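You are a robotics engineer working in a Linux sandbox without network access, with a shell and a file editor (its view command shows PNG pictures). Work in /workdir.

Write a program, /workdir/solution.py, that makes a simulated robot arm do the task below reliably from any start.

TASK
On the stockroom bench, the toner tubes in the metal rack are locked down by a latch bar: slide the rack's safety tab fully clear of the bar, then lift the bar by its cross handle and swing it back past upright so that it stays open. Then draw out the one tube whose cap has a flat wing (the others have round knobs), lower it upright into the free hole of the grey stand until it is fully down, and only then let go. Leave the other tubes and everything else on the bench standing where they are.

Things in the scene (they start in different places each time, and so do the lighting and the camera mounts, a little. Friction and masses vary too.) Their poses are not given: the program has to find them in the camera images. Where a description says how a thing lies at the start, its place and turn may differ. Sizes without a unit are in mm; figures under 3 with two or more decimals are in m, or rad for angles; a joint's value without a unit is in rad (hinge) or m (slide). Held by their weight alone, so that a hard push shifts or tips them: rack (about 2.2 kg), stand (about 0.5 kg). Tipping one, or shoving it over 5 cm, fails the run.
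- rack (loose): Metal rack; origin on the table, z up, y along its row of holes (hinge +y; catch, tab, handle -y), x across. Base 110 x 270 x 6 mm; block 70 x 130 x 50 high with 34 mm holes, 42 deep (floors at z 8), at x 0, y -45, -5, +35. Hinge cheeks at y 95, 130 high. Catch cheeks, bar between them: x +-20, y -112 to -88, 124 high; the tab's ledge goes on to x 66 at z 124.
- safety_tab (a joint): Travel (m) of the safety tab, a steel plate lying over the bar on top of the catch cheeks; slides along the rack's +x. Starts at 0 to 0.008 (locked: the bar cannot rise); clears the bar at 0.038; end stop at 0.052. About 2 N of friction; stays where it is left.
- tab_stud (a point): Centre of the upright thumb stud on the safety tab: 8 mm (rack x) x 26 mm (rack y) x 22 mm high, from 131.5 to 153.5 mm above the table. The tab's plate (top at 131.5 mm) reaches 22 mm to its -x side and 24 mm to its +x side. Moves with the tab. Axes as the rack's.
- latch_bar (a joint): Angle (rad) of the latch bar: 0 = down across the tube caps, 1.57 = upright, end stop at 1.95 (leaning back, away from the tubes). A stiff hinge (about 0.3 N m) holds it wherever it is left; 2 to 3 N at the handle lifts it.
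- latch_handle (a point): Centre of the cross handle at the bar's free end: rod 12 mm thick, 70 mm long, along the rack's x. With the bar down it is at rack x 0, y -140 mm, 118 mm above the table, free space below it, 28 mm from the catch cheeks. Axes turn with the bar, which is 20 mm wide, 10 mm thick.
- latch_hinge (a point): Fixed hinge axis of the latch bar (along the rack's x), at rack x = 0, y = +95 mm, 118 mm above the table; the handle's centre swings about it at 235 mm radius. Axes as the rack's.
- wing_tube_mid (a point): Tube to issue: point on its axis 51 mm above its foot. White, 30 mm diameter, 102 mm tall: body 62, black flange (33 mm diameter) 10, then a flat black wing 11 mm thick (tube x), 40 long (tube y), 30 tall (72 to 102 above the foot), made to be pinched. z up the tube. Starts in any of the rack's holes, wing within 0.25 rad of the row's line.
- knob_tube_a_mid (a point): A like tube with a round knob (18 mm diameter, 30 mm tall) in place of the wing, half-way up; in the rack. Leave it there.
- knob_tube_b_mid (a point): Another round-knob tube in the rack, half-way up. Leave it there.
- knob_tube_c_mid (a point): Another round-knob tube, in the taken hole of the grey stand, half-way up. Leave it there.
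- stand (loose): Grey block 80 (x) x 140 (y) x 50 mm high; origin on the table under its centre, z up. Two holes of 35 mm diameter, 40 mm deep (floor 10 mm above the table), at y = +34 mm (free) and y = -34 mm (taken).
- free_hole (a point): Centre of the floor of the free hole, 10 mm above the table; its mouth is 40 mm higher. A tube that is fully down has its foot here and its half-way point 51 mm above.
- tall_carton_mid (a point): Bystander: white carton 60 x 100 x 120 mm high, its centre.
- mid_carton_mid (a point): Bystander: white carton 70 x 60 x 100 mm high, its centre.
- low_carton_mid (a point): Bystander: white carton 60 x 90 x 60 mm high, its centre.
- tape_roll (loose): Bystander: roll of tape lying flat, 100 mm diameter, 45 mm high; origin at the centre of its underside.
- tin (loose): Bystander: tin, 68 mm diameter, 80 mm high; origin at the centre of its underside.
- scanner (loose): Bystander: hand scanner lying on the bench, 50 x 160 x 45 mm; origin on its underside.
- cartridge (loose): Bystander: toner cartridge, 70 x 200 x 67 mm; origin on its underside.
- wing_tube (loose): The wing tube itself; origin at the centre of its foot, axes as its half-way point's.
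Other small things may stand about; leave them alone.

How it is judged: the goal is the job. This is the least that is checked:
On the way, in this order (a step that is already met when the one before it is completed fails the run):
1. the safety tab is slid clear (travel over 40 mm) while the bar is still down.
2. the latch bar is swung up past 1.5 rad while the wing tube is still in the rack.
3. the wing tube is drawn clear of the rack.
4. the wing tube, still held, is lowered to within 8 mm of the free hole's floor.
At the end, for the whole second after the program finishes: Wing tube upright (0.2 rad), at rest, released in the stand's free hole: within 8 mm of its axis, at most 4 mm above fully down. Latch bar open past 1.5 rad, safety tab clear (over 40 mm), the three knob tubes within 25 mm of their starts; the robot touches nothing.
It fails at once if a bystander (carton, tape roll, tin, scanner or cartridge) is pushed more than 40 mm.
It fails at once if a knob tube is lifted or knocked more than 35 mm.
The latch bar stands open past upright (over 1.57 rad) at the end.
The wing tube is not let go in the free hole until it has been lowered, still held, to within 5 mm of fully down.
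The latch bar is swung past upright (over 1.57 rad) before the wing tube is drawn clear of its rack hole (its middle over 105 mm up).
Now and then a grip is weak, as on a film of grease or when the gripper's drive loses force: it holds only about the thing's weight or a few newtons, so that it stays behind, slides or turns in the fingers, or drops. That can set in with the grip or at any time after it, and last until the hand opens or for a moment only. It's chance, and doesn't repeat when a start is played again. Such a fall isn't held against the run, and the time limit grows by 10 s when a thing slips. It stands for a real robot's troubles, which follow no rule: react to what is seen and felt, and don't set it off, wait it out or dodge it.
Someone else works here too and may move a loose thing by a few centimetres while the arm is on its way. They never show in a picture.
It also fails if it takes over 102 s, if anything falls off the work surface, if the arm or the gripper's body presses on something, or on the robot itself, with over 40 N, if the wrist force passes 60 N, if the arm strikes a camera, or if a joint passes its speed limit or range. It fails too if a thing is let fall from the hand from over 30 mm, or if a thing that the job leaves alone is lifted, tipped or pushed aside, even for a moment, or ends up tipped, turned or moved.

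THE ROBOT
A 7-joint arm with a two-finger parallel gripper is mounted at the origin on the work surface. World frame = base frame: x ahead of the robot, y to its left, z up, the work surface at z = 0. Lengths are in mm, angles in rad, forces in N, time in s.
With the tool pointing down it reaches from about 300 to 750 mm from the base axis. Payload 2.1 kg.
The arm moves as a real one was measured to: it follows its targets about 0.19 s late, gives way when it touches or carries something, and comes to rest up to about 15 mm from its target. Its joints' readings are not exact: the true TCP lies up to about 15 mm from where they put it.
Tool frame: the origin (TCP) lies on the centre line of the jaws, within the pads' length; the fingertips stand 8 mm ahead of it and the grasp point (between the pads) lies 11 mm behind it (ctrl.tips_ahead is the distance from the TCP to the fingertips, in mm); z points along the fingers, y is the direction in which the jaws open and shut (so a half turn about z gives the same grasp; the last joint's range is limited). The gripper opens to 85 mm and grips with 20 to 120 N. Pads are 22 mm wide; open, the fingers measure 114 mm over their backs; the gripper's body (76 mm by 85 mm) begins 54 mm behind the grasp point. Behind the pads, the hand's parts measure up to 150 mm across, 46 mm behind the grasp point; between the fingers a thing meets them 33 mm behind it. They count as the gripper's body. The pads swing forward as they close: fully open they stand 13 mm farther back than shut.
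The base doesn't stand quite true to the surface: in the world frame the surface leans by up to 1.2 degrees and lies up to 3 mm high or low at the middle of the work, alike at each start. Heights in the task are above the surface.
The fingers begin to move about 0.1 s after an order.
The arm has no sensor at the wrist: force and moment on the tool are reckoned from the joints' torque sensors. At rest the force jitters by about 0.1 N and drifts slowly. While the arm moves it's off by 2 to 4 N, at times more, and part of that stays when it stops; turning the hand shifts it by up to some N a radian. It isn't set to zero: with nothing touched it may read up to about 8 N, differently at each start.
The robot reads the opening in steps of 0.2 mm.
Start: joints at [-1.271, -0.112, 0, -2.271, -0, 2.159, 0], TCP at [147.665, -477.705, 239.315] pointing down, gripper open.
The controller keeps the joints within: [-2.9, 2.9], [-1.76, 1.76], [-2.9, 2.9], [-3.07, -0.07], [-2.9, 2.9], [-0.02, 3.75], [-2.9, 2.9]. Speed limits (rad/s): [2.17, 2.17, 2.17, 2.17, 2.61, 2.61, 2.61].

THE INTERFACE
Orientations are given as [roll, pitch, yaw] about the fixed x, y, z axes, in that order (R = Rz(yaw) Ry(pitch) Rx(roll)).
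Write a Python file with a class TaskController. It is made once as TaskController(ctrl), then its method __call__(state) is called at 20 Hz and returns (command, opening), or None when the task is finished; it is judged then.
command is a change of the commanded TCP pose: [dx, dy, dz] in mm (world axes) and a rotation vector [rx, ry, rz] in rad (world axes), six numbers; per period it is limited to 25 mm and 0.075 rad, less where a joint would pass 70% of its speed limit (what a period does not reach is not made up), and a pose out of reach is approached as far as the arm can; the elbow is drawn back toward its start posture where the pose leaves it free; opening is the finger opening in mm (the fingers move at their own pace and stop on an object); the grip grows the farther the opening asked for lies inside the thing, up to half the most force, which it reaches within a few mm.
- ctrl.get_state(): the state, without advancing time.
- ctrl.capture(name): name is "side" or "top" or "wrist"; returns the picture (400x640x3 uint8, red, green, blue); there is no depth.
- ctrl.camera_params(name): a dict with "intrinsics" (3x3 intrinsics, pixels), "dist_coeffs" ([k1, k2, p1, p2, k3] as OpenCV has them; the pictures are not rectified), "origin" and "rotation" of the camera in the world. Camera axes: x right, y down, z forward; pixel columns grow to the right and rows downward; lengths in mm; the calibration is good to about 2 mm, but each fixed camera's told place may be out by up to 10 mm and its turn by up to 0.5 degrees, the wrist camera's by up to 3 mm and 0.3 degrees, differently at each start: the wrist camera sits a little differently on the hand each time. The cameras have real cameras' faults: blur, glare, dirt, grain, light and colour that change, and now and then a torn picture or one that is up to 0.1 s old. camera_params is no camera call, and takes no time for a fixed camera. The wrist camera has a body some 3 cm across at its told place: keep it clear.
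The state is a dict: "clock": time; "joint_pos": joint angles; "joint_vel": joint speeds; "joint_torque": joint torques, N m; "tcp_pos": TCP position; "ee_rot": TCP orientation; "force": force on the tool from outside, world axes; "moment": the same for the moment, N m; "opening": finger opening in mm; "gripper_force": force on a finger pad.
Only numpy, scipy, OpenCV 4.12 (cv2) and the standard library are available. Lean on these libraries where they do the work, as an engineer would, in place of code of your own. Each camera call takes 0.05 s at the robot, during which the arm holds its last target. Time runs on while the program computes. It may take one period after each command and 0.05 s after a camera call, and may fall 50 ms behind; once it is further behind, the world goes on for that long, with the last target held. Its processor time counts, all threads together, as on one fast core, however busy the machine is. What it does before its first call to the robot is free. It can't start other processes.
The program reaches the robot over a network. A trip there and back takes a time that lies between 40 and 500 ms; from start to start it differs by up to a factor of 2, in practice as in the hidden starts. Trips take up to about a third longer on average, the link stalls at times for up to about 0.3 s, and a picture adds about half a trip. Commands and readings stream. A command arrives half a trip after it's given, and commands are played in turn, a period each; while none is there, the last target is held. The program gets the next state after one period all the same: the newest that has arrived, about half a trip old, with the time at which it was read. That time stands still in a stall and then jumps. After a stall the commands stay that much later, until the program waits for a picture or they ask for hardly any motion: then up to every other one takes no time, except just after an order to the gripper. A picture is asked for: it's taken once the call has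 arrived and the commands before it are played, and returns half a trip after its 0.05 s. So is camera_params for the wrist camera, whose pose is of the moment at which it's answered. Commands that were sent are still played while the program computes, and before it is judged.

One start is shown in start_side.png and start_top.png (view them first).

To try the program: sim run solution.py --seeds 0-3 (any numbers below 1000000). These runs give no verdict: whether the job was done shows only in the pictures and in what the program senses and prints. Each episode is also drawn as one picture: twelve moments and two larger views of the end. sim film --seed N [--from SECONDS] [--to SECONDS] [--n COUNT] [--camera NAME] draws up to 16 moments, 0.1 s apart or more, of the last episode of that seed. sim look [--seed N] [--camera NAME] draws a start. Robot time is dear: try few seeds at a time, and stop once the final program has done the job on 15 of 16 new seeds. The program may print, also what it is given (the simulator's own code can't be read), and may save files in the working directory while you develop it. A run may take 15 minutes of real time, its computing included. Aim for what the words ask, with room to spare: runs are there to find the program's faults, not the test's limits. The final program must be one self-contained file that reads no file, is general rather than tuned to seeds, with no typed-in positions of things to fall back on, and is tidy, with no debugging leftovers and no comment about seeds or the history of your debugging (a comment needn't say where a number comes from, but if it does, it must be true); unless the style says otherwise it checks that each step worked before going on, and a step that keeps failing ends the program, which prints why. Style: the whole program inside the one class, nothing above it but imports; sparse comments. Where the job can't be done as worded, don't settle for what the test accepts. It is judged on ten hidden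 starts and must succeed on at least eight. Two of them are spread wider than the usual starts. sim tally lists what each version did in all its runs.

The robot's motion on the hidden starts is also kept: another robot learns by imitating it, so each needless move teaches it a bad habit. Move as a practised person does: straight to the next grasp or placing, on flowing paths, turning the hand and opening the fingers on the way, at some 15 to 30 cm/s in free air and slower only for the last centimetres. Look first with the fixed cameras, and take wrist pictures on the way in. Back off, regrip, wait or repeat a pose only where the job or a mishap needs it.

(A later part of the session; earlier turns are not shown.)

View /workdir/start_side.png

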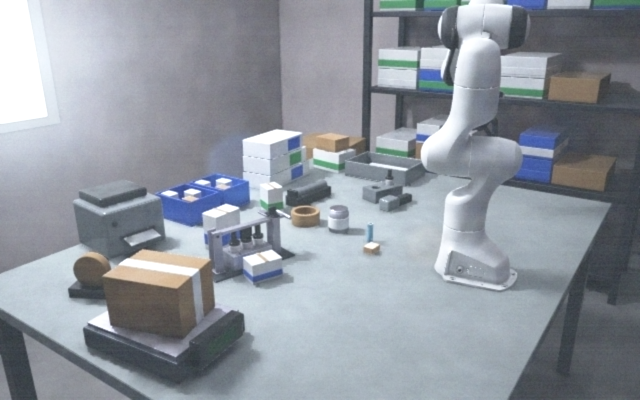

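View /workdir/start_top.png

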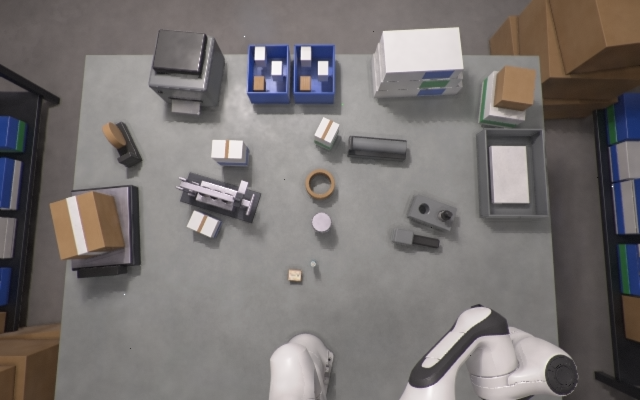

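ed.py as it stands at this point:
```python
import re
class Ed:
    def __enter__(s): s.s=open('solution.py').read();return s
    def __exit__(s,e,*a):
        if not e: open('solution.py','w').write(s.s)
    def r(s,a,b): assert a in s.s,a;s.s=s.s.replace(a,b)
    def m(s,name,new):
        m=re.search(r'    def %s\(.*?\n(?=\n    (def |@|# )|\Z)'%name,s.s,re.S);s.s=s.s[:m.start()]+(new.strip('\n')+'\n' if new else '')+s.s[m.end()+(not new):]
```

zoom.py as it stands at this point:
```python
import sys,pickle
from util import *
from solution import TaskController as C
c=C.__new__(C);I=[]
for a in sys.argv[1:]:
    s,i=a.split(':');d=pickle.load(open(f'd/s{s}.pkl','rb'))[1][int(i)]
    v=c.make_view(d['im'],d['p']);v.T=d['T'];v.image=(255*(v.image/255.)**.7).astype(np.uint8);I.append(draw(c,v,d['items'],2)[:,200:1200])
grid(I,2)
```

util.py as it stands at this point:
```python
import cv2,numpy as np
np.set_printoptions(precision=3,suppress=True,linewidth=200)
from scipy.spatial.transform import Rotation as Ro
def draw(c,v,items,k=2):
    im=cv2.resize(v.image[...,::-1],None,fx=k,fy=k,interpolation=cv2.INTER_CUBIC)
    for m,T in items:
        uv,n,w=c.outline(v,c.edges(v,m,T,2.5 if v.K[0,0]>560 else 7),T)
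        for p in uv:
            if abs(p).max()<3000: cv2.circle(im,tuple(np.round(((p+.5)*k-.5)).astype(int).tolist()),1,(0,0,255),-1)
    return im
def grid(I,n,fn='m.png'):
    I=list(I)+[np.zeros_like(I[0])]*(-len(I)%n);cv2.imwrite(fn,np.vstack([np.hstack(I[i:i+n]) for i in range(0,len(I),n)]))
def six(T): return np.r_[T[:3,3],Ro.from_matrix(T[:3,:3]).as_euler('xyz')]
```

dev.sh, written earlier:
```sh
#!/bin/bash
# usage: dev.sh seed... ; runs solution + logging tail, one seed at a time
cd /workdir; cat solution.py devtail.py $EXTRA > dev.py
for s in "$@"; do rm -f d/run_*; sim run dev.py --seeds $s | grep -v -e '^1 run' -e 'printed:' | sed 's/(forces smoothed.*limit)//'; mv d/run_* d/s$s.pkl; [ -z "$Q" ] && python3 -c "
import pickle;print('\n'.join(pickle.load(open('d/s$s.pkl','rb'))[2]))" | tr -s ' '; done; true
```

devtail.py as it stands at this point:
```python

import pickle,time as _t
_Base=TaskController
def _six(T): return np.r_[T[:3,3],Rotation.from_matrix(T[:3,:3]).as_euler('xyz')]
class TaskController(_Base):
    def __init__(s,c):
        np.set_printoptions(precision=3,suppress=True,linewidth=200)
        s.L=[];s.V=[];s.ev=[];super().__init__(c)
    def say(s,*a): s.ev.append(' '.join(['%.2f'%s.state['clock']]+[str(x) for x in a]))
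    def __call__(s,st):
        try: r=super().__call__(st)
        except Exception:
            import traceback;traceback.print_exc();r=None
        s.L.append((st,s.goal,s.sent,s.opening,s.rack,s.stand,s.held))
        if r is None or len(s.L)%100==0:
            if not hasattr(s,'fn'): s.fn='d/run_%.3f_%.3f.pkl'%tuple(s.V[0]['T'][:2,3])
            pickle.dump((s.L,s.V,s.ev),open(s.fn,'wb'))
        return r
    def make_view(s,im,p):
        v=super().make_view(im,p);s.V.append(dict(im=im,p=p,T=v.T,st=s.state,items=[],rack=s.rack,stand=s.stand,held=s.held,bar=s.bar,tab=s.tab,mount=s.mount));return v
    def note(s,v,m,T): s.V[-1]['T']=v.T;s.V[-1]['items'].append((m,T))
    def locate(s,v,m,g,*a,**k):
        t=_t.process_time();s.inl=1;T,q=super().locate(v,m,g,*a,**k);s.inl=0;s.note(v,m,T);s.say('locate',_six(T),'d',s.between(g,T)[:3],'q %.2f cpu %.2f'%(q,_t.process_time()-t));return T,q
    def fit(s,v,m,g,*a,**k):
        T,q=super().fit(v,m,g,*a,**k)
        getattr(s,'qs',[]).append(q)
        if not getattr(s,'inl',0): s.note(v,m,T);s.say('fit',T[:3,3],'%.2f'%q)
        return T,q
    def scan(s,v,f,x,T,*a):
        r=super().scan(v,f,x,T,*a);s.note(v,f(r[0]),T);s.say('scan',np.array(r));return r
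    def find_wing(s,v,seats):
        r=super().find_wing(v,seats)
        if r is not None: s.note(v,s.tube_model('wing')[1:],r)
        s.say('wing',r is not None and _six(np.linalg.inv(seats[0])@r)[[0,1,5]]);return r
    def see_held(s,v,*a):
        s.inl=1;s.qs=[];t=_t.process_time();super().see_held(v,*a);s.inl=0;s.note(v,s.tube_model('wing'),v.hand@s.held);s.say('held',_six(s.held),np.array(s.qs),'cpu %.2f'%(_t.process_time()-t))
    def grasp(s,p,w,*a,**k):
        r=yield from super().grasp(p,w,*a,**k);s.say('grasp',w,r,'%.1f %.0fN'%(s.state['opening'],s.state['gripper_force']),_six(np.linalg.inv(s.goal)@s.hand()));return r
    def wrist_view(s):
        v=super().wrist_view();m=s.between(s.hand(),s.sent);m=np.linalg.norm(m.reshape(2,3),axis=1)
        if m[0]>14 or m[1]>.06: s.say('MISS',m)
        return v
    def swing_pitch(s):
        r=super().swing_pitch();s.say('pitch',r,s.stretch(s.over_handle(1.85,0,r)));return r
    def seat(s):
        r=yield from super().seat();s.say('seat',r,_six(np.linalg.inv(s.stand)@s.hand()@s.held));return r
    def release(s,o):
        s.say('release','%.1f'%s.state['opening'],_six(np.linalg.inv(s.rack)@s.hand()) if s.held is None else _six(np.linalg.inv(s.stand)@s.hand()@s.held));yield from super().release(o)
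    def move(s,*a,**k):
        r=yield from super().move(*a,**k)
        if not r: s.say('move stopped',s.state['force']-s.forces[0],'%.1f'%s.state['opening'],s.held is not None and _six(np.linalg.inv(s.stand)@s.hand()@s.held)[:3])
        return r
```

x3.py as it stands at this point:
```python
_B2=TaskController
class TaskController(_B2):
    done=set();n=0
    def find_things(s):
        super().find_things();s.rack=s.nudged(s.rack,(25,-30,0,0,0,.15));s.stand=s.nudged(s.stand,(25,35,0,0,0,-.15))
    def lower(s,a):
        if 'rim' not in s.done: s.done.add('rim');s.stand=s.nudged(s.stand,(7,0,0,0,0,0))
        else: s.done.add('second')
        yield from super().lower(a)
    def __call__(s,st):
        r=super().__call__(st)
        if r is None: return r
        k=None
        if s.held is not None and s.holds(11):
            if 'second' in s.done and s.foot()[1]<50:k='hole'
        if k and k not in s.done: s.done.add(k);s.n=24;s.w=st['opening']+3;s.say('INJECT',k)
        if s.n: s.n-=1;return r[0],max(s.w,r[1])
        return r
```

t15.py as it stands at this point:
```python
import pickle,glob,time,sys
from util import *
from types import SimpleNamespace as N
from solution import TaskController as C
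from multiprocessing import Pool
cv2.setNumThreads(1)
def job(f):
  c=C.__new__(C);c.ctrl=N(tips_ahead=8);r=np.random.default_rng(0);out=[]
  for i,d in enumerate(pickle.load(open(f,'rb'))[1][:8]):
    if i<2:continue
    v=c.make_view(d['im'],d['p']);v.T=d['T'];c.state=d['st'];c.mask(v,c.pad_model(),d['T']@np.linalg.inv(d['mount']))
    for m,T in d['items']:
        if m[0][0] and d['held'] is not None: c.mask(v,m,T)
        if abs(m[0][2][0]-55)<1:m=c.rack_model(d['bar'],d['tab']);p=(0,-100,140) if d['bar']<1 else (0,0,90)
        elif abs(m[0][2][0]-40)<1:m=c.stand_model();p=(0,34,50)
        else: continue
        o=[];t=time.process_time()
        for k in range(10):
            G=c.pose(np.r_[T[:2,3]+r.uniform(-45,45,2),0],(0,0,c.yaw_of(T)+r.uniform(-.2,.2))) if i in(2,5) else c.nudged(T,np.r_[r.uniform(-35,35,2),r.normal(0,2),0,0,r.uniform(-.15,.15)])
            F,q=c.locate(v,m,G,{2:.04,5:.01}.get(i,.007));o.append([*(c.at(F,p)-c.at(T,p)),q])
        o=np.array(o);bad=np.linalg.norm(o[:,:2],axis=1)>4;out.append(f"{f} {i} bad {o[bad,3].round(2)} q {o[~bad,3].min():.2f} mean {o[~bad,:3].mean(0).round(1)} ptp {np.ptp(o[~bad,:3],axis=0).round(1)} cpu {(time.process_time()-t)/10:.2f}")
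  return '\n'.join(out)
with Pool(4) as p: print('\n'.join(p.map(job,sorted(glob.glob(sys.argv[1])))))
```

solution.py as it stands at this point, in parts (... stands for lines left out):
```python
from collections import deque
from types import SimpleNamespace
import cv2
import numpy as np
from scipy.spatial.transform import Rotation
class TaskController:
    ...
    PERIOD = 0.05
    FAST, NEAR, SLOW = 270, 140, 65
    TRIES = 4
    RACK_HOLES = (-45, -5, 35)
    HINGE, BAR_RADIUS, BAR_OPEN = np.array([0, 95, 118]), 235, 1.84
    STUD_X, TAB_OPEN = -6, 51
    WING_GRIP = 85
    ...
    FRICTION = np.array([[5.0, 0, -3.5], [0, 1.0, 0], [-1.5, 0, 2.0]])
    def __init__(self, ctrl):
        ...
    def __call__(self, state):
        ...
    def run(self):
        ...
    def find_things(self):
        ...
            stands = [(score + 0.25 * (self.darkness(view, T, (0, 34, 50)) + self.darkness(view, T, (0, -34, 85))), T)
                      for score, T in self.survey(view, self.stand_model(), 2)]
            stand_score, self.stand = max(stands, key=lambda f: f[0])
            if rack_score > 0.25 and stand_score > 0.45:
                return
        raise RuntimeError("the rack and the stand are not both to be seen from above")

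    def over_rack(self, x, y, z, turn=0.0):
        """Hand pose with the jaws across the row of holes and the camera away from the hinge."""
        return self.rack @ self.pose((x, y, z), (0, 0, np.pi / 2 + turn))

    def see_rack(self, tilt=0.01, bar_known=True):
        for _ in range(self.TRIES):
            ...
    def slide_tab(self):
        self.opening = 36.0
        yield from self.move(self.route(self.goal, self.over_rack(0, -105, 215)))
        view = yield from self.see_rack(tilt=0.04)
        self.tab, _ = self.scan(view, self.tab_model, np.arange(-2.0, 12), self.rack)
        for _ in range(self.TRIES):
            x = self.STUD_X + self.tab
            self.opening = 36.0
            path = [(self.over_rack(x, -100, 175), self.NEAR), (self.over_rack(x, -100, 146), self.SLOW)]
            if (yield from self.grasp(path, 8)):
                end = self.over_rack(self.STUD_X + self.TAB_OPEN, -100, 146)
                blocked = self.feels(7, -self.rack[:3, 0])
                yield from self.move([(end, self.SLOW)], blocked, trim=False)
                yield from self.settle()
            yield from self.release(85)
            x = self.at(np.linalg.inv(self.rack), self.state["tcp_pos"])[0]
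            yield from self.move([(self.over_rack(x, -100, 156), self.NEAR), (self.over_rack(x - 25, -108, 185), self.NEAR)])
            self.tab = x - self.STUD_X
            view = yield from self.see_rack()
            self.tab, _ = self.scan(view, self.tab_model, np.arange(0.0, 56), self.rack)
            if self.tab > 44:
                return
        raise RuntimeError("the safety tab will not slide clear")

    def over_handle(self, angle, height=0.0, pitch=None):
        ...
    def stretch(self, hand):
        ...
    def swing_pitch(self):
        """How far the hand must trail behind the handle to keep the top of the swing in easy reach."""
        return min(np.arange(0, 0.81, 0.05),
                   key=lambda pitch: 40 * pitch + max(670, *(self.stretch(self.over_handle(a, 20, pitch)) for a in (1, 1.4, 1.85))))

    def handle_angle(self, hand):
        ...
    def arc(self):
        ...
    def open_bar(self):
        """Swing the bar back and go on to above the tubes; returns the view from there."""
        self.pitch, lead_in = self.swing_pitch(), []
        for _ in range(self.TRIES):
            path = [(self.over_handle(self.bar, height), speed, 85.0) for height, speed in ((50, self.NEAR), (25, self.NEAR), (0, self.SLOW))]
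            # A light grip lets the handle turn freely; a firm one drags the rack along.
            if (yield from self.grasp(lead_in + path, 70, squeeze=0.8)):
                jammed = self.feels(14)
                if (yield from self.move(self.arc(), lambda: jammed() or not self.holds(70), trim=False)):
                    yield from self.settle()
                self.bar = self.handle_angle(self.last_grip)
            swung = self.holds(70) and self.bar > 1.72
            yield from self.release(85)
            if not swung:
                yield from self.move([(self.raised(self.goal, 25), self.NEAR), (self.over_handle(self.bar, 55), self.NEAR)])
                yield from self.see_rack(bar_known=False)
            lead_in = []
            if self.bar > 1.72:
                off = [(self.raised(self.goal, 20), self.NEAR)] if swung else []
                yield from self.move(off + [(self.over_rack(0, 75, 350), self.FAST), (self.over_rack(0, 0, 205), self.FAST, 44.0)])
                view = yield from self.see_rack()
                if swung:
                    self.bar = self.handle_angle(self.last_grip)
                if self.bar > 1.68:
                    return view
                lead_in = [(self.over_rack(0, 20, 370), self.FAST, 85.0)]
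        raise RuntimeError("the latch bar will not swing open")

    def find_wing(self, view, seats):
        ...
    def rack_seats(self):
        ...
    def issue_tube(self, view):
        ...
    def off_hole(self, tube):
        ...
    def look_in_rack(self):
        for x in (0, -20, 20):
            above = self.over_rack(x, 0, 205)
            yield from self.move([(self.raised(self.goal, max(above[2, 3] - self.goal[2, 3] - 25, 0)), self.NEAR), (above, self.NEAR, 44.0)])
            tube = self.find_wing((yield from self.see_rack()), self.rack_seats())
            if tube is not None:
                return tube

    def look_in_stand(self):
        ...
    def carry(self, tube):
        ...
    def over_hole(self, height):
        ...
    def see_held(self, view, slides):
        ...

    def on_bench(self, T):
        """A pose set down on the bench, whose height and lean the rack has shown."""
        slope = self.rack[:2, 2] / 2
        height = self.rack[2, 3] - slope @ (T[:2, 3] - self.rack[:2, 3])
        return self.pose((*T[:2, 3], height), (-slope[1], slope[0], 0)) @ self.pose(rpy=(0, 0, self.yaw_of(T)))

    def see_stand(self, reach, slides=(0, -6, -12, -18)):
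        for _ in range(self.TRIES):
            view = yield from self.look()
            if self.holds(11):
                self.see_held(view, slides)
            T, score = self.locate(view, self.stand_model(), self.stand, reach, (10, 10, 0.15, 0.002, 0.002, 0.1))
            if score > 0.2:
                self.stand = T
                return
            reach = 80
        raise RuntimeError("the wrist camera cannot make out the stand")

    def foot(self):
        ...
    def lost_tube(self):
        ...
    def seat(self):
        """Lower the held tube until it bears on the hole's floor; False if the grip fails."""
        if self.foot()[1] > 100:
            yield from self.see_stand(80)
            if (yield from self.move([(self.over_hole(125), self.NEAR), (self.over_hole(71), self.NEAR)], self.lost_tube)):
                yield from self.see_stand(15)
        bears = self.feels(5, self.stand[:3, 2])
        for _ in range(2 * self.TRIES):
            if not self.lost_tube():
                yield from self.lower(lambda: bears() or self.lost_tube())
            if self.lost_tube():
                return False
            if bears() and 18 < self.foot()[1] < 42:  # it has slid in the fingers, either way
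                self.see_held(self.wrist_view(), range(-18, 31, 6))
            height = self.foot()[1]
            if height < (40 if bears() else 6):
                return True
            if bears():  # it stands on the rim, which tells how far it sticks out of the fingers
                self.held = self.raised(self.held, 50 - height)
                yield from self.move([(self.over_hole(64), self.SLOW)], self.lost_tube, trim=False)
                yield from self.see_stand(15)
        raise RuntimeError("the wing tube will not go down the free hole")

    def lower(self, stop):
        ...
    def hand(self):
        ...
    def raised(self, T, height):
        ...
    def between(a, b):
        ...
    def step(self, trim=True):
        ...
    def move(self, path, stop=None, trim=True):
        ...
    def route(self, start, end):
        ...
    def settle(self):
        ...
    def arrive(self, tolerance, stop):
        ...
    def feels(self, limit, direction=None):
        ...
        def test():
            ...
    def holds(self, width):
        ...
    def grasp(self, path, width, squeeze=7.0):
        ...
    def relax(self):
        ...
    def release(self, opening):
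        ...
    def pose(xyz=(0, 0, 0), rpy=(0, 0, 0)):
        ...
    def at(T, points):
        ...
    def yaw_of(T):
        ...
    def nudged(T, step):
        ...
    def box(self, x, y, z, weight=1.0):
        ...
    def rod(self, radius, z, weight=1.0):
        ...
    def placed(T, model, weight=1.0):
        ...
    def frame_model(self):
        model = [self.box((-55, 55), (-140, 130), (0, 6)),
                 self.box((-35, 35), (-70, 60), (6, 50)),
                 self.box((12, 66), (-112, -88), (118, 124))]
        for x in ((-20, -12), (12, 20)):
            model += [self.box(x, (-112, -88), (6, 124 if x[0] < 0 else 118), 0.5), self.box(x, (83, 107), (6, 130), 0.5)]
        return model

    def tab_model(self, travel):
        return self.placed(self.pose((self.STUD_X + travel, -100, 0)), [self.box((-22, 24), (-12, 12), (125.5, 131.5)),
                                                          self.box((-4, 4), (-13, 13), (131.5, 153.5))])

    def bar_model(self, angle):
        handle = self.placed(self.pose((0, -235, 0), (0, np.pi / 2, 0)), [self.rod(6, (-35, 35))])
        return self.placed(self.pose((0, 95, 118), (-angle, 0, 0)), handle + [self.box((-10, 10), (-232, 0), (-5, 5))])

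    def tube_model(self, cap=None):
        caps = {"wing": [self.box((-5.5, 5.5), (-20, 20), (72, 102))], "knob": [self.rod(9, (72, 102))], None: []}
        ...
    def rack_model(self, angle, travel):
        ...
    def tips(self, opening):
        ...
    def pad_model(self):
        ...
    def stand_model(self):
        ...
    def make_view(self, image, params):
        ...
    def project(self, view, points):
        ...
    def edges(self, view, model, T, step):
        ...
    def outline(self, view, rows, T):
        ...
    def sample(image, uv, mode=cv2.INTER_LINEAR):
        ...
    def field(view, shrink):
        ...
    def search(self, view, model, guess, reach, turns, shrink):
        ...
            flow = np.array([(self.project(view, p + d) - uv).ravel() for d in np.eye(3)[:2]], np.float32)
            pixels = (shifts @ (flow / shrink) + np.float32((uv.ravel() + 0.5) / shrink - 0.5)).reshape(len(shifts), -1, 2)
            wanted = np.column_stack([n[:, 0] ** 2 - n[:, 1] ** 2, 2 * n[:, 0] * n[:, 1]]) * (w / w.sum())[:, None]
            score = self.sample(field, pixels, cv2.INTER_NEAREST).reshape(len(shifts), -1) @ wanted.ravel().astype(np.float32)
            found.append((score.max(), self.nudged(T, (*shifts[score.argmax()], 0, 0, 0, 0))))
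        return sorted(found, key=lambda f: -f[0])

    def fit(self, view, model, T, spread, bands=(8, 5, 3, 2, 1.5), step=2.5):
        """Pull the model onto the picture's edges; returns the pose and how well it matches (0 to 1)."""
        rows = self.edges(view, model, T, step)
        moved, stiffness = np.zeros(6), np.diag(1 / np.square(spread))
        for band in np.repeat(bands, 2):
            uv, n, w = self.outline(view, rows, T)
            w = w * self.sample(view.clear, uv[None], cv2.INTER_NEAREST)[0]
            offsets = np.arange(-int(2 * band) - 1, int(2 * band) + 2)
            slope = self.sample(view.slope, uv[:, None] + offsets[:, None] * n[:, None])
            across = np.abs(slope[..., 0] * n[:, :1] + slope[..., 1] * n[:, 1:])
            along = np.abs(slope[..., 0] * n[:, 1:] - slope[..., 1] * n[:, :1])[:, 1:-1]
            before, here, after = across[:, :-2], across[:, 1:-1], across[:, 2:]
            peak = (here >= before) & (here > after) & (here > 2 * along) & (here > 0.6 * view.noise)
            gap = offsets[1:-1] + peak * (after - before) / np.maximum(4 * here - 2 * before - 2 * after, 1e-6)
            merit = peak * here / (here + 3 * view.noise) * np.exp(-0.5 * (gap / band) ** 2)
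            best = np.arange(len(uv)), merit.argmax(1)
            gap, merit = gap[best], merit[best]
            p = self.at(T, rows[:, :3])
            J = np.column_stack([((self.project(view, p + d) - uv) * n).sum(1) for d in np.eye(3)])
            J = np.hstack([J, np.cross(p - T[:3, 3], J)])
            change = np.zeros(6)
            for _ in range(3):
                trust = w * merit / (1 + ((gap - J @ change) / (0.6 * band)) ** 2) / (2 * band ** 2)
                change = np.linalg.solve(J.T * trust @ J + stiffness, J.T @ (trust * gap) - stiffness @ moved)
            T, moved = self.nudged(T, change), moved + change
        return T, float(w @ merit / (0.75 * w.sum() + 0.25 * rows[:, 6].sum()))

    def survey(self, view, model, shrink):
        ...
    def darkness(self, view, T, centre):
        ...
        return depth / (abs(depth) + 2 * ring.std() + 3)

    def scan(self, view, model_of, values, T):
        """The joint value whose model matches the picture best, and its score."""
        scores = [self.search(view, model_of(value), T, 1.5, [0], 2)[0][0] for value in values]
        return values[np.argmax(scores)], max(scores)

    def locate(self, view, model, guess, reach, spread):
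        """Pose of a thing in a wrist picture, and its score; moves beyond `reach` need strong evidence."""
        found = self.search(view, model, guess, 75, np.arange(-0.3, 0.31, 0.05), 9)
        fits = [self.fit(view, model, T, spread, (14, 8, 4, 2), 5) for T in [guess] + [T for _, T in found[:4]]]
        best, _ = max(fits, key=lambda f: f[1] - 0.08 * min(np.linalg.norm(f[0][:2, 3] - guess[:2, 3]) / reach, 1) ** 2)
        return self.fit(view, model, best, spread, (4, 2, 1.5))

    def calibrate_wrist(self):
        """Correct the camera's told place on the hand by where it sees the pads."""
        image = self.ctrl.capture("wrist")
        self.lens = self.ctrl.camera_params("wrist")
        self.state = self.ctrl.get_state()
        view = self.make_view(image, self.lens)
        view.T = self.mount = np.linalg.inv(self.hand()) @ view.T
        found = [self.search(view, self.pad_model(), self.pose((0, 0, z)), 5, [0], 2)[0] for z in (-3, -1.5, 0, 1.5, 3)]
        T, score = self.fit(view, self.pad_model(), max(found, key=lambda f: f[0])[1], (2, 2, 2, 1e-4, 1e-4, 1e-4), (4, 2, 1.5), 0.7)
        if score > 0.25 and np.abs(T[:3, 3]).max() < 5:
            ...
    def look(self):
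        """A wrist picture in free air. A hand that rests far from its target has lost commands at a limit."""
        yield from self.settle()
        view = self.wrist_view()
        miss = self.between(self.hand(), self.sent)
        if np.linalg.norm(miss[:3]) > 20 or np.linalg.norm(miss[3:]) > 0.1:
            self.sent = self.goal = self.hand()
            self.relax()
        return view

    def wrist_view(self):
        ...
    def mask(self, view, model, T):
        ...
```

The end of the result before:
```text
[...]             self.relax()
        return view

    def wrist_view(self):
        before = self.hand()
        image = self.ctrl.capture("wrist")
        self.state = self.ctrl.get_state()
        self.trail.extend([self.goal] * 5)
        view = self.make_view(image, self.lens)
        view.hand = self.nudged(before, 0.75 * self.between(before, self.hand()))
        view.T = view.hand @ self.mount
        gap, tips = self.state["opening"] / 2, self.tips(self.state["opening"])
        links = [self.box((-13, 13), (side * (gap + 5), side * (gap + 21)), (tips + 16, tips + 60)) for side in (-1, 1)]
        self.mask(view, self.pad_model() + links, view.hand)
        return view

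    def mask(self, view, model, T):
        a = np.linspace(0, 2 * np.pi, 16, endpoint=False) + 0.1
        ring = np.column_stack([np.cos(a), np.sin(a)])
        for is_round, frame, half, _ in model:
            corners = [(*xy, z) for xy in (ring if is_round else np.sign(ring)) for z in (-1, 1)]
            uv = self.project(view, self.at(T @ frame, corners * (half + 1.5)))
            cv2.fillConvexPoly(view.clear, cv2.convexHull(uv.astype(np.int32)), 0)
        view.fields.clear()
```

```bash
cd /workdir; python3 - <<'E'
from ed import Ed
with Ed() as e:
    e.r('''            if height < (40 if bears() else 6):
                return True''','''            if height < (40 if bears() else 6):
                return height < 26  # any higher and the wing has all but left the pads''')
    e.m('locate','''
    def locate(self, view, model, guess, reach, spread):
        """Pose of a thing in a wrist picture, and its score; moves beyond `reach` need strong evidence."""
        found = [T for _, T in self.search(view, model, guess, 75, np.arange(-0.3, 0.31, 0.05), 9)[:4]]
        fits = [self.fit(view, model, guess, spread, (14, 8, 4, 2), 5)]
        if (np.abs(self.between(fits[0][0], found[0])) > (4, 4, 4, 0.02, 0.02, 0.04)).any():
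            fits += [self.fit(view, model, T, spread, (14, 8, 4, 2), 5) for T in found]
        best, _ = max(fits, key=lambda f: f[1] - 0.08 * min(np.linalg.norm((f[0] - guess)[:2, 3]) / reach, 1) ** 2)
        depths = (-4, 0, 4) if spread[2] > 1 else (0,)
        starts = [self.nudged(best, (*(depth * view.T[:3, 2]), 0, 0, 0)) for depth in depths]
        return max((self.fit(view, model, T, spread, (4, 2, 1.5), 2.5) for T in starts), key=lambda f: f[1])
''')
    e.r("bands=(8, 5, 3, 2, 1.5), step=2.5","bands, step")
    e.m('see_rack','''
    def see_rack(self, tilt=0.01):
        for least in (0.3, 0.27, 0.24):
            view = yield from self.look()
            model = self.rack_model(self.bar, self.tab)
            T, score = self.locate(view, model, self.rack, 80, (10, 10, 10, tilt, tilt, 0.1))
            if score > least:
                self.rack = T
                return view
        raise RuntimeError("the wrist camera cannot make out the rack")

    def see_bar(self):
        view = yield from self.see_rack()
        angles = np.arange(max(self.bar - 0.4, 0), self.bar + 0.2, 0.005)
        self.bar = self.scan(view, self.bar_model, angles)
        model = self.rack_model(self.bar, self.tab)
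        self.rack, _ = self.fit(view, model, self.rack, (10, 10, 10, 0.01, 0.01, 0.1), (14, 8, 4, 2), 2.5)
''')
    e.r("self.see_rack(bar_known=False)","self.see_bar()")
    e.m('scan','''
    def scan(self, view, model_of, values):
        """The value of one of the rack's joints whose model matches the picture best."""
        return max(values, key=lambda value: self.search(view, model_of(value), self.rack, (0, 2), [0], 3)[0][0])
''')
    e.r("self.tab, _ = self.scan","self.tab = self.scan");e.r("12), self.rack)","12))");e.r("56), self.rack)","56))")
    e.r('''slides=(0, -6, -12, -18)):
        for _ in range(self.TRIES):''','''slides=(0, -6, -12, -18)):
        for least in (0.22, 0.19, 0.16):''');e.r('''            if score > 0.2:
                self.stand''','''            if score > least:
                self.stand''')
    e.r("def see_stand(self, reach, slides=(0, -6, -12, -18))","def see_stand(self, reach)");e.r("self.see_held(view, slides)","self.see_held(view, (0, -6, -12, -18))")
    e.r("x, y, z, turn=0.0","x, y, z");e.r("np.pi / 2 + turn","np.pi / 2")
    e.r('''        view = self.wrist_view()
        miss =''','''        before = self.state["tcp_pos"]
        view = self.wrist_view()
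        if np.linalg.norm(self.state["tcp_pos"] - before) > 7:
            view = self.wrist_view()
        miss =''')
    e.m('tab_model','''
    def tab_model(self, travel):
        plate, stud = self.box((-22, 24), (-12, 12), (125.5, 131.5)), self.box((-4, 4), (-13, 13), (131.5, 153.5))
        return self.placed(self.pose((self.STUD_X + travel, -100, 0)), [plate, stud])
''')
    e.r("self.pose((0, -235, 0)","self.pose((0, -self.BAR_RADIUS, 0)");e.r("self.pose((0, 95, 118),","self.pose(self.HINGE,")
    e.r("            path = [(self.over_handle(self.bar, height), speed, 85.0) for height, speed in ((50, self.NEAR), (25, self.NEAR), (0, self.SLOW))]","            path = [(self.over_handle(self.bar, height), speed, 85.0)\n                    for height, speed in ((50, self.NEAR), (25, self.NEAR), (0, self.SLOW))]")
    e.r("            yield from self.move([(self.raised(self.goal, max(above[2, 3] - self.goal[2, 3] - 25, 0)), self.NEAR), (above, self.NEAR, 44.0)])","            rise = max(above[2, 3] - self.goal[2, 3] - 25, 0)\n            yield from self.move([(self.raised(self.goal, rise), self.NEAR), (above, self.NEAR, 44.0)])")
    e.r('''        return min(np.arange(0, 0.81, 0.05),
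                   key=lambda pitch: 40 * pitch + max(670, *(self.stretch(self.over_handle(a, 20, pitch)) for a in (1, 1.4, 1.85))))''','''        def cost(pitch):
            return 40 * pitch + max(670, *(self.stretch(self.over_handle(a, 20, pitch)) for a in (1, 1.4, 1.85)))
        return min(np.arange(0, 0.81, 0.05), key=cost)''')
s=open('devtail.py').read().replace("def scan(s,v,f,x,T,*a)","def scan(s,v,f,x)").replace("super().scan(v,f,x,T,*a);s.note(v,f(r[0]),T)","super().scan(v,f,x);s.note(v,f(r),s.rack)");open('devtail.py','w').write(s)
s=open('x3.py').read().replace("        k=None\n","        k=None\n        if s.holds(70) and s.handle_angle(s.hand())>.2:k='bar'\n").replace("done=set()","done={'rim'}");open('x3.py','w').write(s)
E
mkdir -p C; cp d/s{140,123,13,9}.pkl C/; sed -i 's/c.locate(v,m,G,{2:.04,5:.01}.get(i,.007))/(c.locate(v,m,G,80,(10,10,10,*[.04 if i==2 else .01]*2,.1)) if i<5 else c.locate(v,m,c.nudged(T,np.r_[(G-T)[:2,3],0,0,0,r.uniform(-.2,.2)]),80,(10,10,.15,.002,.002,.1)))/' t15.py; OMP_NUM_THREADS=1 python3 t15.py 'C/*'; EXTRA=x3.py ./dev.sh 50
```

```text
C/s123.pkl 2 bad [0.18] q 0.47 mean [ 0.   0.  -0.1] ptp [0. 0. 0.] cpu 0.24
C/s123.pkl 3 bad [] q 0.42 mean [-0. -0.  0.] ptp [0. 0. 0.] cpu 0.24
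C/s123.pkl 4 bad [] q 0.47 mean [-0.   0.1  0. ] ptp [0. 0. 0.] cpu 0.29
C/s123.pkl 5 bad [] q 0.37 mean [-0.1  0.  -0. ] ptp [0.4 0.  0. ] cpu 0.08
C/s123.pkl 6 bad [] q 0.27 mean [-0.1  0.1 -0. ] ptp [0.9 0.7 0. ] cpu 0.09
C/s13.pkl 2 bad [] q 0.39 mean [ 0.1  0.5 -1.2] ptp [0.8 1.1 2.8] cpu 0.24
C/s13.pkl 3 bad [] q 0.35 mean [-0.  -0.4  1.3] ptp [0.  0.9 2.5] cpu 0.23
C/s13.pkl 4 bad [] q 0.41 mean [0.  0.2 0.1] ptp [0. 0. 0.] cpu 0.29
C/s13.pkl 5 bad [] q 0.46 mean [ 0.  0. -0.] ptp [0. 0. 0.] cpu 0.08
C/s13.pkl 6 bad [] q 0.42 mean [-0.  0. -0.] ptp [0. 0. 0.] cpu 0.10
C/s140.pkl 2 bad [] q 0.37 mean [ 0.1 -0.1  0.4] ptp [0.2 0.1 0.4] cpu 0.23
C/s140.pkl 3 bad [] q 0.41 mean [ 0. -0.  0.] ptp [0. 0. 0.] cpu 0.24
C/s140.pkl 4 bad [] q 0.46 mean [-0.   0.1  0. ] ptp [0. 0. 0.] cpu 0.30
C/s140.pkl 5 bad [] q 0.32 mean [ 0. -0.  0.] ptp [0. 0. 0.] cpu 0.08
C/s140.pkl 6 bad [] q 0.25 mean [0.1 0.  0. ] ptp [0.  0.1 0. ] cpu 0.10
C/s140.pkl 7 bad [] q 0.26 mean [-1. -0. -0.] ptp [1.4 0.1 0. ] cpu 0.09
C/s9.pkl 2 bad [0.27] q 0.34 mean [ 0.2  0.1 -0. ] ptp [1.2 0.6 1.8] cpu 0.23
C/s9.pkl 3 bad [] q 0.37 mean [0.1 0.  0. ] ptp [0. 0. 0.] cpu 0.23
C/s9.pkl 4 bad [] q 0.39 mean [ 0.  -0.1  0.1] ptp [0.  0.1 0.1] cpu 0.28
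C/s9.pkl 5 bad [] q 0.38 mean [ 0. -0.  0.] ptp [0. 0. 0.] cpu 0.09
C/s9.pkl 6 bad [] q 0.33 mean [ 0. -0.  0.] ptp [0. 0. 0.] cpu 0.11
seed 50: ran (34.09 s, 1.43 s of it while the program computed)
  peaks : {'wrist_N': 8.41, 'joint_speed': 0.46}
    Done: the latch is open and the wing tube stands in the free hole.
seed 50 drawn, picture: /workdir/pics/film_28_50.png
0.84 fit [ 0.366 1.338 -0.198] 0.41
5.05 locate [669.712 223.895 -0.824 -0.031 -0.028 0.323] d [-1.844 35.801 -0.824] q 0.30 cpu 0.23
5.05 scan 7.0
7.16 grasp 8 True 6.6 61N [1.108 0.59 1.618 0.006 0.007 0.008]
8.46 release 6.6 [ 38.602 -98.897 147.249 -0.002 0.009 1.57 ]
10.29 locate [670.862 223.569 5.337 -0.027 -0.032 0.325] d [ 1.15 -0.325 6.161] q 0.41 cpu 0.23
10.29 scan 49.0
10.29 pitch 0.25 663.7528187831977
12.14 grasp 70 True 69.5 18N [-0.344 -0.699 -0.055 0.012 0.014 -0.005]
12.99 INJECT bar
13.29 move stopped [-1.899 1.302 1.643] 72.5 False
13.29 release 72.5 [ 2.159 -113.634 214.602 -0.012 -0.057 1.567]
14.69 locate [672.195 220.676 4.872 -0.032 -0.027 0.335] d [ 1.334 -2.893 -0.465] q 0.48 cpu 0.13
14.69 scan 0.4056656954592226
14.69 fit [672.227 220.582 4.53 ] 0.51
16.16 grasp 70 True 69.6 14N [-0.64 -1.716 -1.368 0.007 -0.018 -0.003]
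18.72 release 69.5 [ -1.018 155.042 340.689 -0.007 -0.234 1.588]
20.92 locate [671.929 226.028 7.307 -0.031 -0.033 0.352] d [-0.298 5.446 2.777] q 0.39 cpu 0.22
20.92 wing [-0. 80. 0.04]
23.01 grasp 11 True 10.0 62N [ 0.164 0.144 0.816 0.01 -0.005 -0.014]
26.43 held [ 3.699 0.346 -85. 0.008 0. -1.571] [0.36 0.362 0.334 0.296 0.272] cpu 0.09
26.43 locate [ 674.868 -170.287 10.559 0.004 -0.022 -0.398] d [ -3.434 -36.965 0.003] q 0.36 cpu 0.08
28.06 held [ 3.586 0.284 -85. 0.006 0.001 -1.57 ] [0.399 0.402 0.343 0.297 0.178] cpu 0.11
28.06 locate [ 673.806 -168.489 10.542 0.003 -0.022 -0.398] d [-1.062 1.798 -0.017] q 0.25 cpu 0.08
29.53 INJECT hole
29.83 move stopped [ 0.592 -0.369 2.886] 13.0 [ 0.926 34.569 37.224]
31.02 move stopped [-2.404 -0.201 9.664] 9.8 [ 0.989 33.613 11.595]
31.18 seat True [ 1.012 33.672 11.549 0.008 0.005 0.783]
31.18 release 9.8 [-108.221 -352.506 92.832 0.018 -0.02 1.604]
32.75 wing [-0.177 -2.489 -0. ]
```

```bash
cd /workdir; python3 zoom.py 50:2 140:2; cat > t16.py <<'E'
import pickle,glob
from util import *
from types import SimpleNamespace as N
from solution import TaskController as C
c=C.__new__(C);c.ctrl=N(tips_ahead=8);sp=(10,10,10,.04,.04,.1)
for s in (50,140,9,13):
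    d=pickle.load(open(f'd/s{s}.pkl','rb'))[1][2];v=c.make_view(d['im'],d['p']);v.T=d['T'];c.state=d['st'];c.mask(v,c.pad_model(),d['T']@np.linalg.inv(d['mount']));m,T=d['items'][0]
    print(s,v.noise)
    for dz in (0,4,8,12):
      for b in ((4,2,1.5),(14,8,4,2,1.5)):
        F,q=c.fit(v,m,c.nudged(T,(*(-dz*v.T[:3,2]),0,0,0)),sp,b,2.5);print(dz,six(F),c.at(F,(0,-100,140)),round(q,3))
E
python3 t16.py
```

View /workdir/m.png

```text
50 0.16363978385925293
0 [669.808 223.562   1.016  -0.029  -0.025   0.323] [696.949 131.501 143.803] 0.311
0 [669.726 223.553   0.925  -0.029  -0.024   0.324] [697.005 131.551 143.724] 0.31
4 [671.42  223.602   3.411  -0.027  -0.035   0.321] [697.029 130.682 145.924] 0.32
4 [670.022 223.585   1.256  -0.029  -0.026   0.323] [696.966 131.423 144.016] 0.312
8 [671.503 223.56    3.755  -0.026  -0.036   0.322] [697.021 130.559 146.232] 0.328
8 [671.496 223.567   3.71   -0.026  -0.036   0.322] [697.023 130.576 146.191] 0.328
12 [671.532 223.556   3.824  -0.026  -0.036   0.321] [697.025 130.538 146.293] 0.329
12 [671.533 223.559   3.809  -0.026  -0.036   0.321] [697.026 130.542 146.28 ] 0.33
140 0.12
0 [660.945 143.884   1.729  -0.019  -0.041  -0.194] [636.534  49.556 143.525] 0.387
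0 [660.947 143.882   1.723  -0.019  -0.041  -0.194] [636.538  49.557 143.522] 0.384
4 [660.95  143.866   1.791  -0.019  -0.04   -0.194] [636.551  49.535 143.588] 0.387
4 [660.948 143.872   1.832  -0.019  -0.04   -0.194] [636.567  49.522 143.618] 0.387
8 [660.962 142.706   6.689  -0.018  -0.03   -0.2  ] [637.425  48.074 148.431] 0.373
8 [660.941 143.845   2.044  -0.019  -0.04   -0.194] [636.618  49.453 143.814] 0.39
12 [661.19  142.558   7.319  -0.018  -0.031  -0.202] [637.362  47.942 149.024] 0.361
12 [660.924 143.791   2.383  -0.019  -0.039  -0.194] [636.707  49.342 144.132] 0.392
9 0.12
0 [642.014  64.755   3.399  -0.029  -0.031   0.211] [657.726 -29.992 146.144] 0.359
0 [642.019  64.747   3.373  -0.029  -0.031   0.211] [657.727 -29.987 146.127] 0.358
4 [642.016  64.756   3.461  -0.029  -0.031   0.211] [657.717 -30.01  146.196] 0.359
4 [642.019  64.761   3.432  -0.029  -0.031   0.211] [657.722 -30.001 146.168] 0.358
8 [642.014  64.711   3.606  -0.029  -0.032   0.211] [657.681 -30.05  146.346] 0.356
8 [642.023  64.752   3.491  -0.029  -0.031   0.211] [657.723 -30.014 146.224] 0.358
12 [642.636  60.33    7.741  -0.052  -0.031   0.206] [657.113 -31.168 152.719] 0.3
12 [642.024  64.767   3.562  -0.028  -0.031   0.211] [657.725 -30.029 146.276] 0.358
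13 0.12
0 [627.048 140.302   5.167   0.     -0.033  -0.168] [605.732  42.44  145.055] 0.398
0 [627.047 140.301   5.169   0.     -0.033  -0.168] [605.734  42.44  145.058] 0.398
4 [627.046 140.301   5.196   0.     -0.033  -0.168] [605.74   42.432 145.08 ] 0.399
4 [627.052 140.298   5.212   0.     -0.033  -0.168] [605.741  42.43  145.097] 0.398
8 [626.595 137.754   4.382  -0.019  -0.032  -0.166] [605.967  42.527 146.178] 0.396
8 [627.055 140.294   5.245   0.     -0.033  -0.168] [605.736  42.425 145.127] 0.398
12 [626.599 137.755   4.388  -0.019  -0.032  -0.166] [605.96   42.515 146.175] 0.395
12 [626.702 137.737   4.059  -0.019  -0.033  -0.168] [605.82   42.617 145.89 ] 0.392
```

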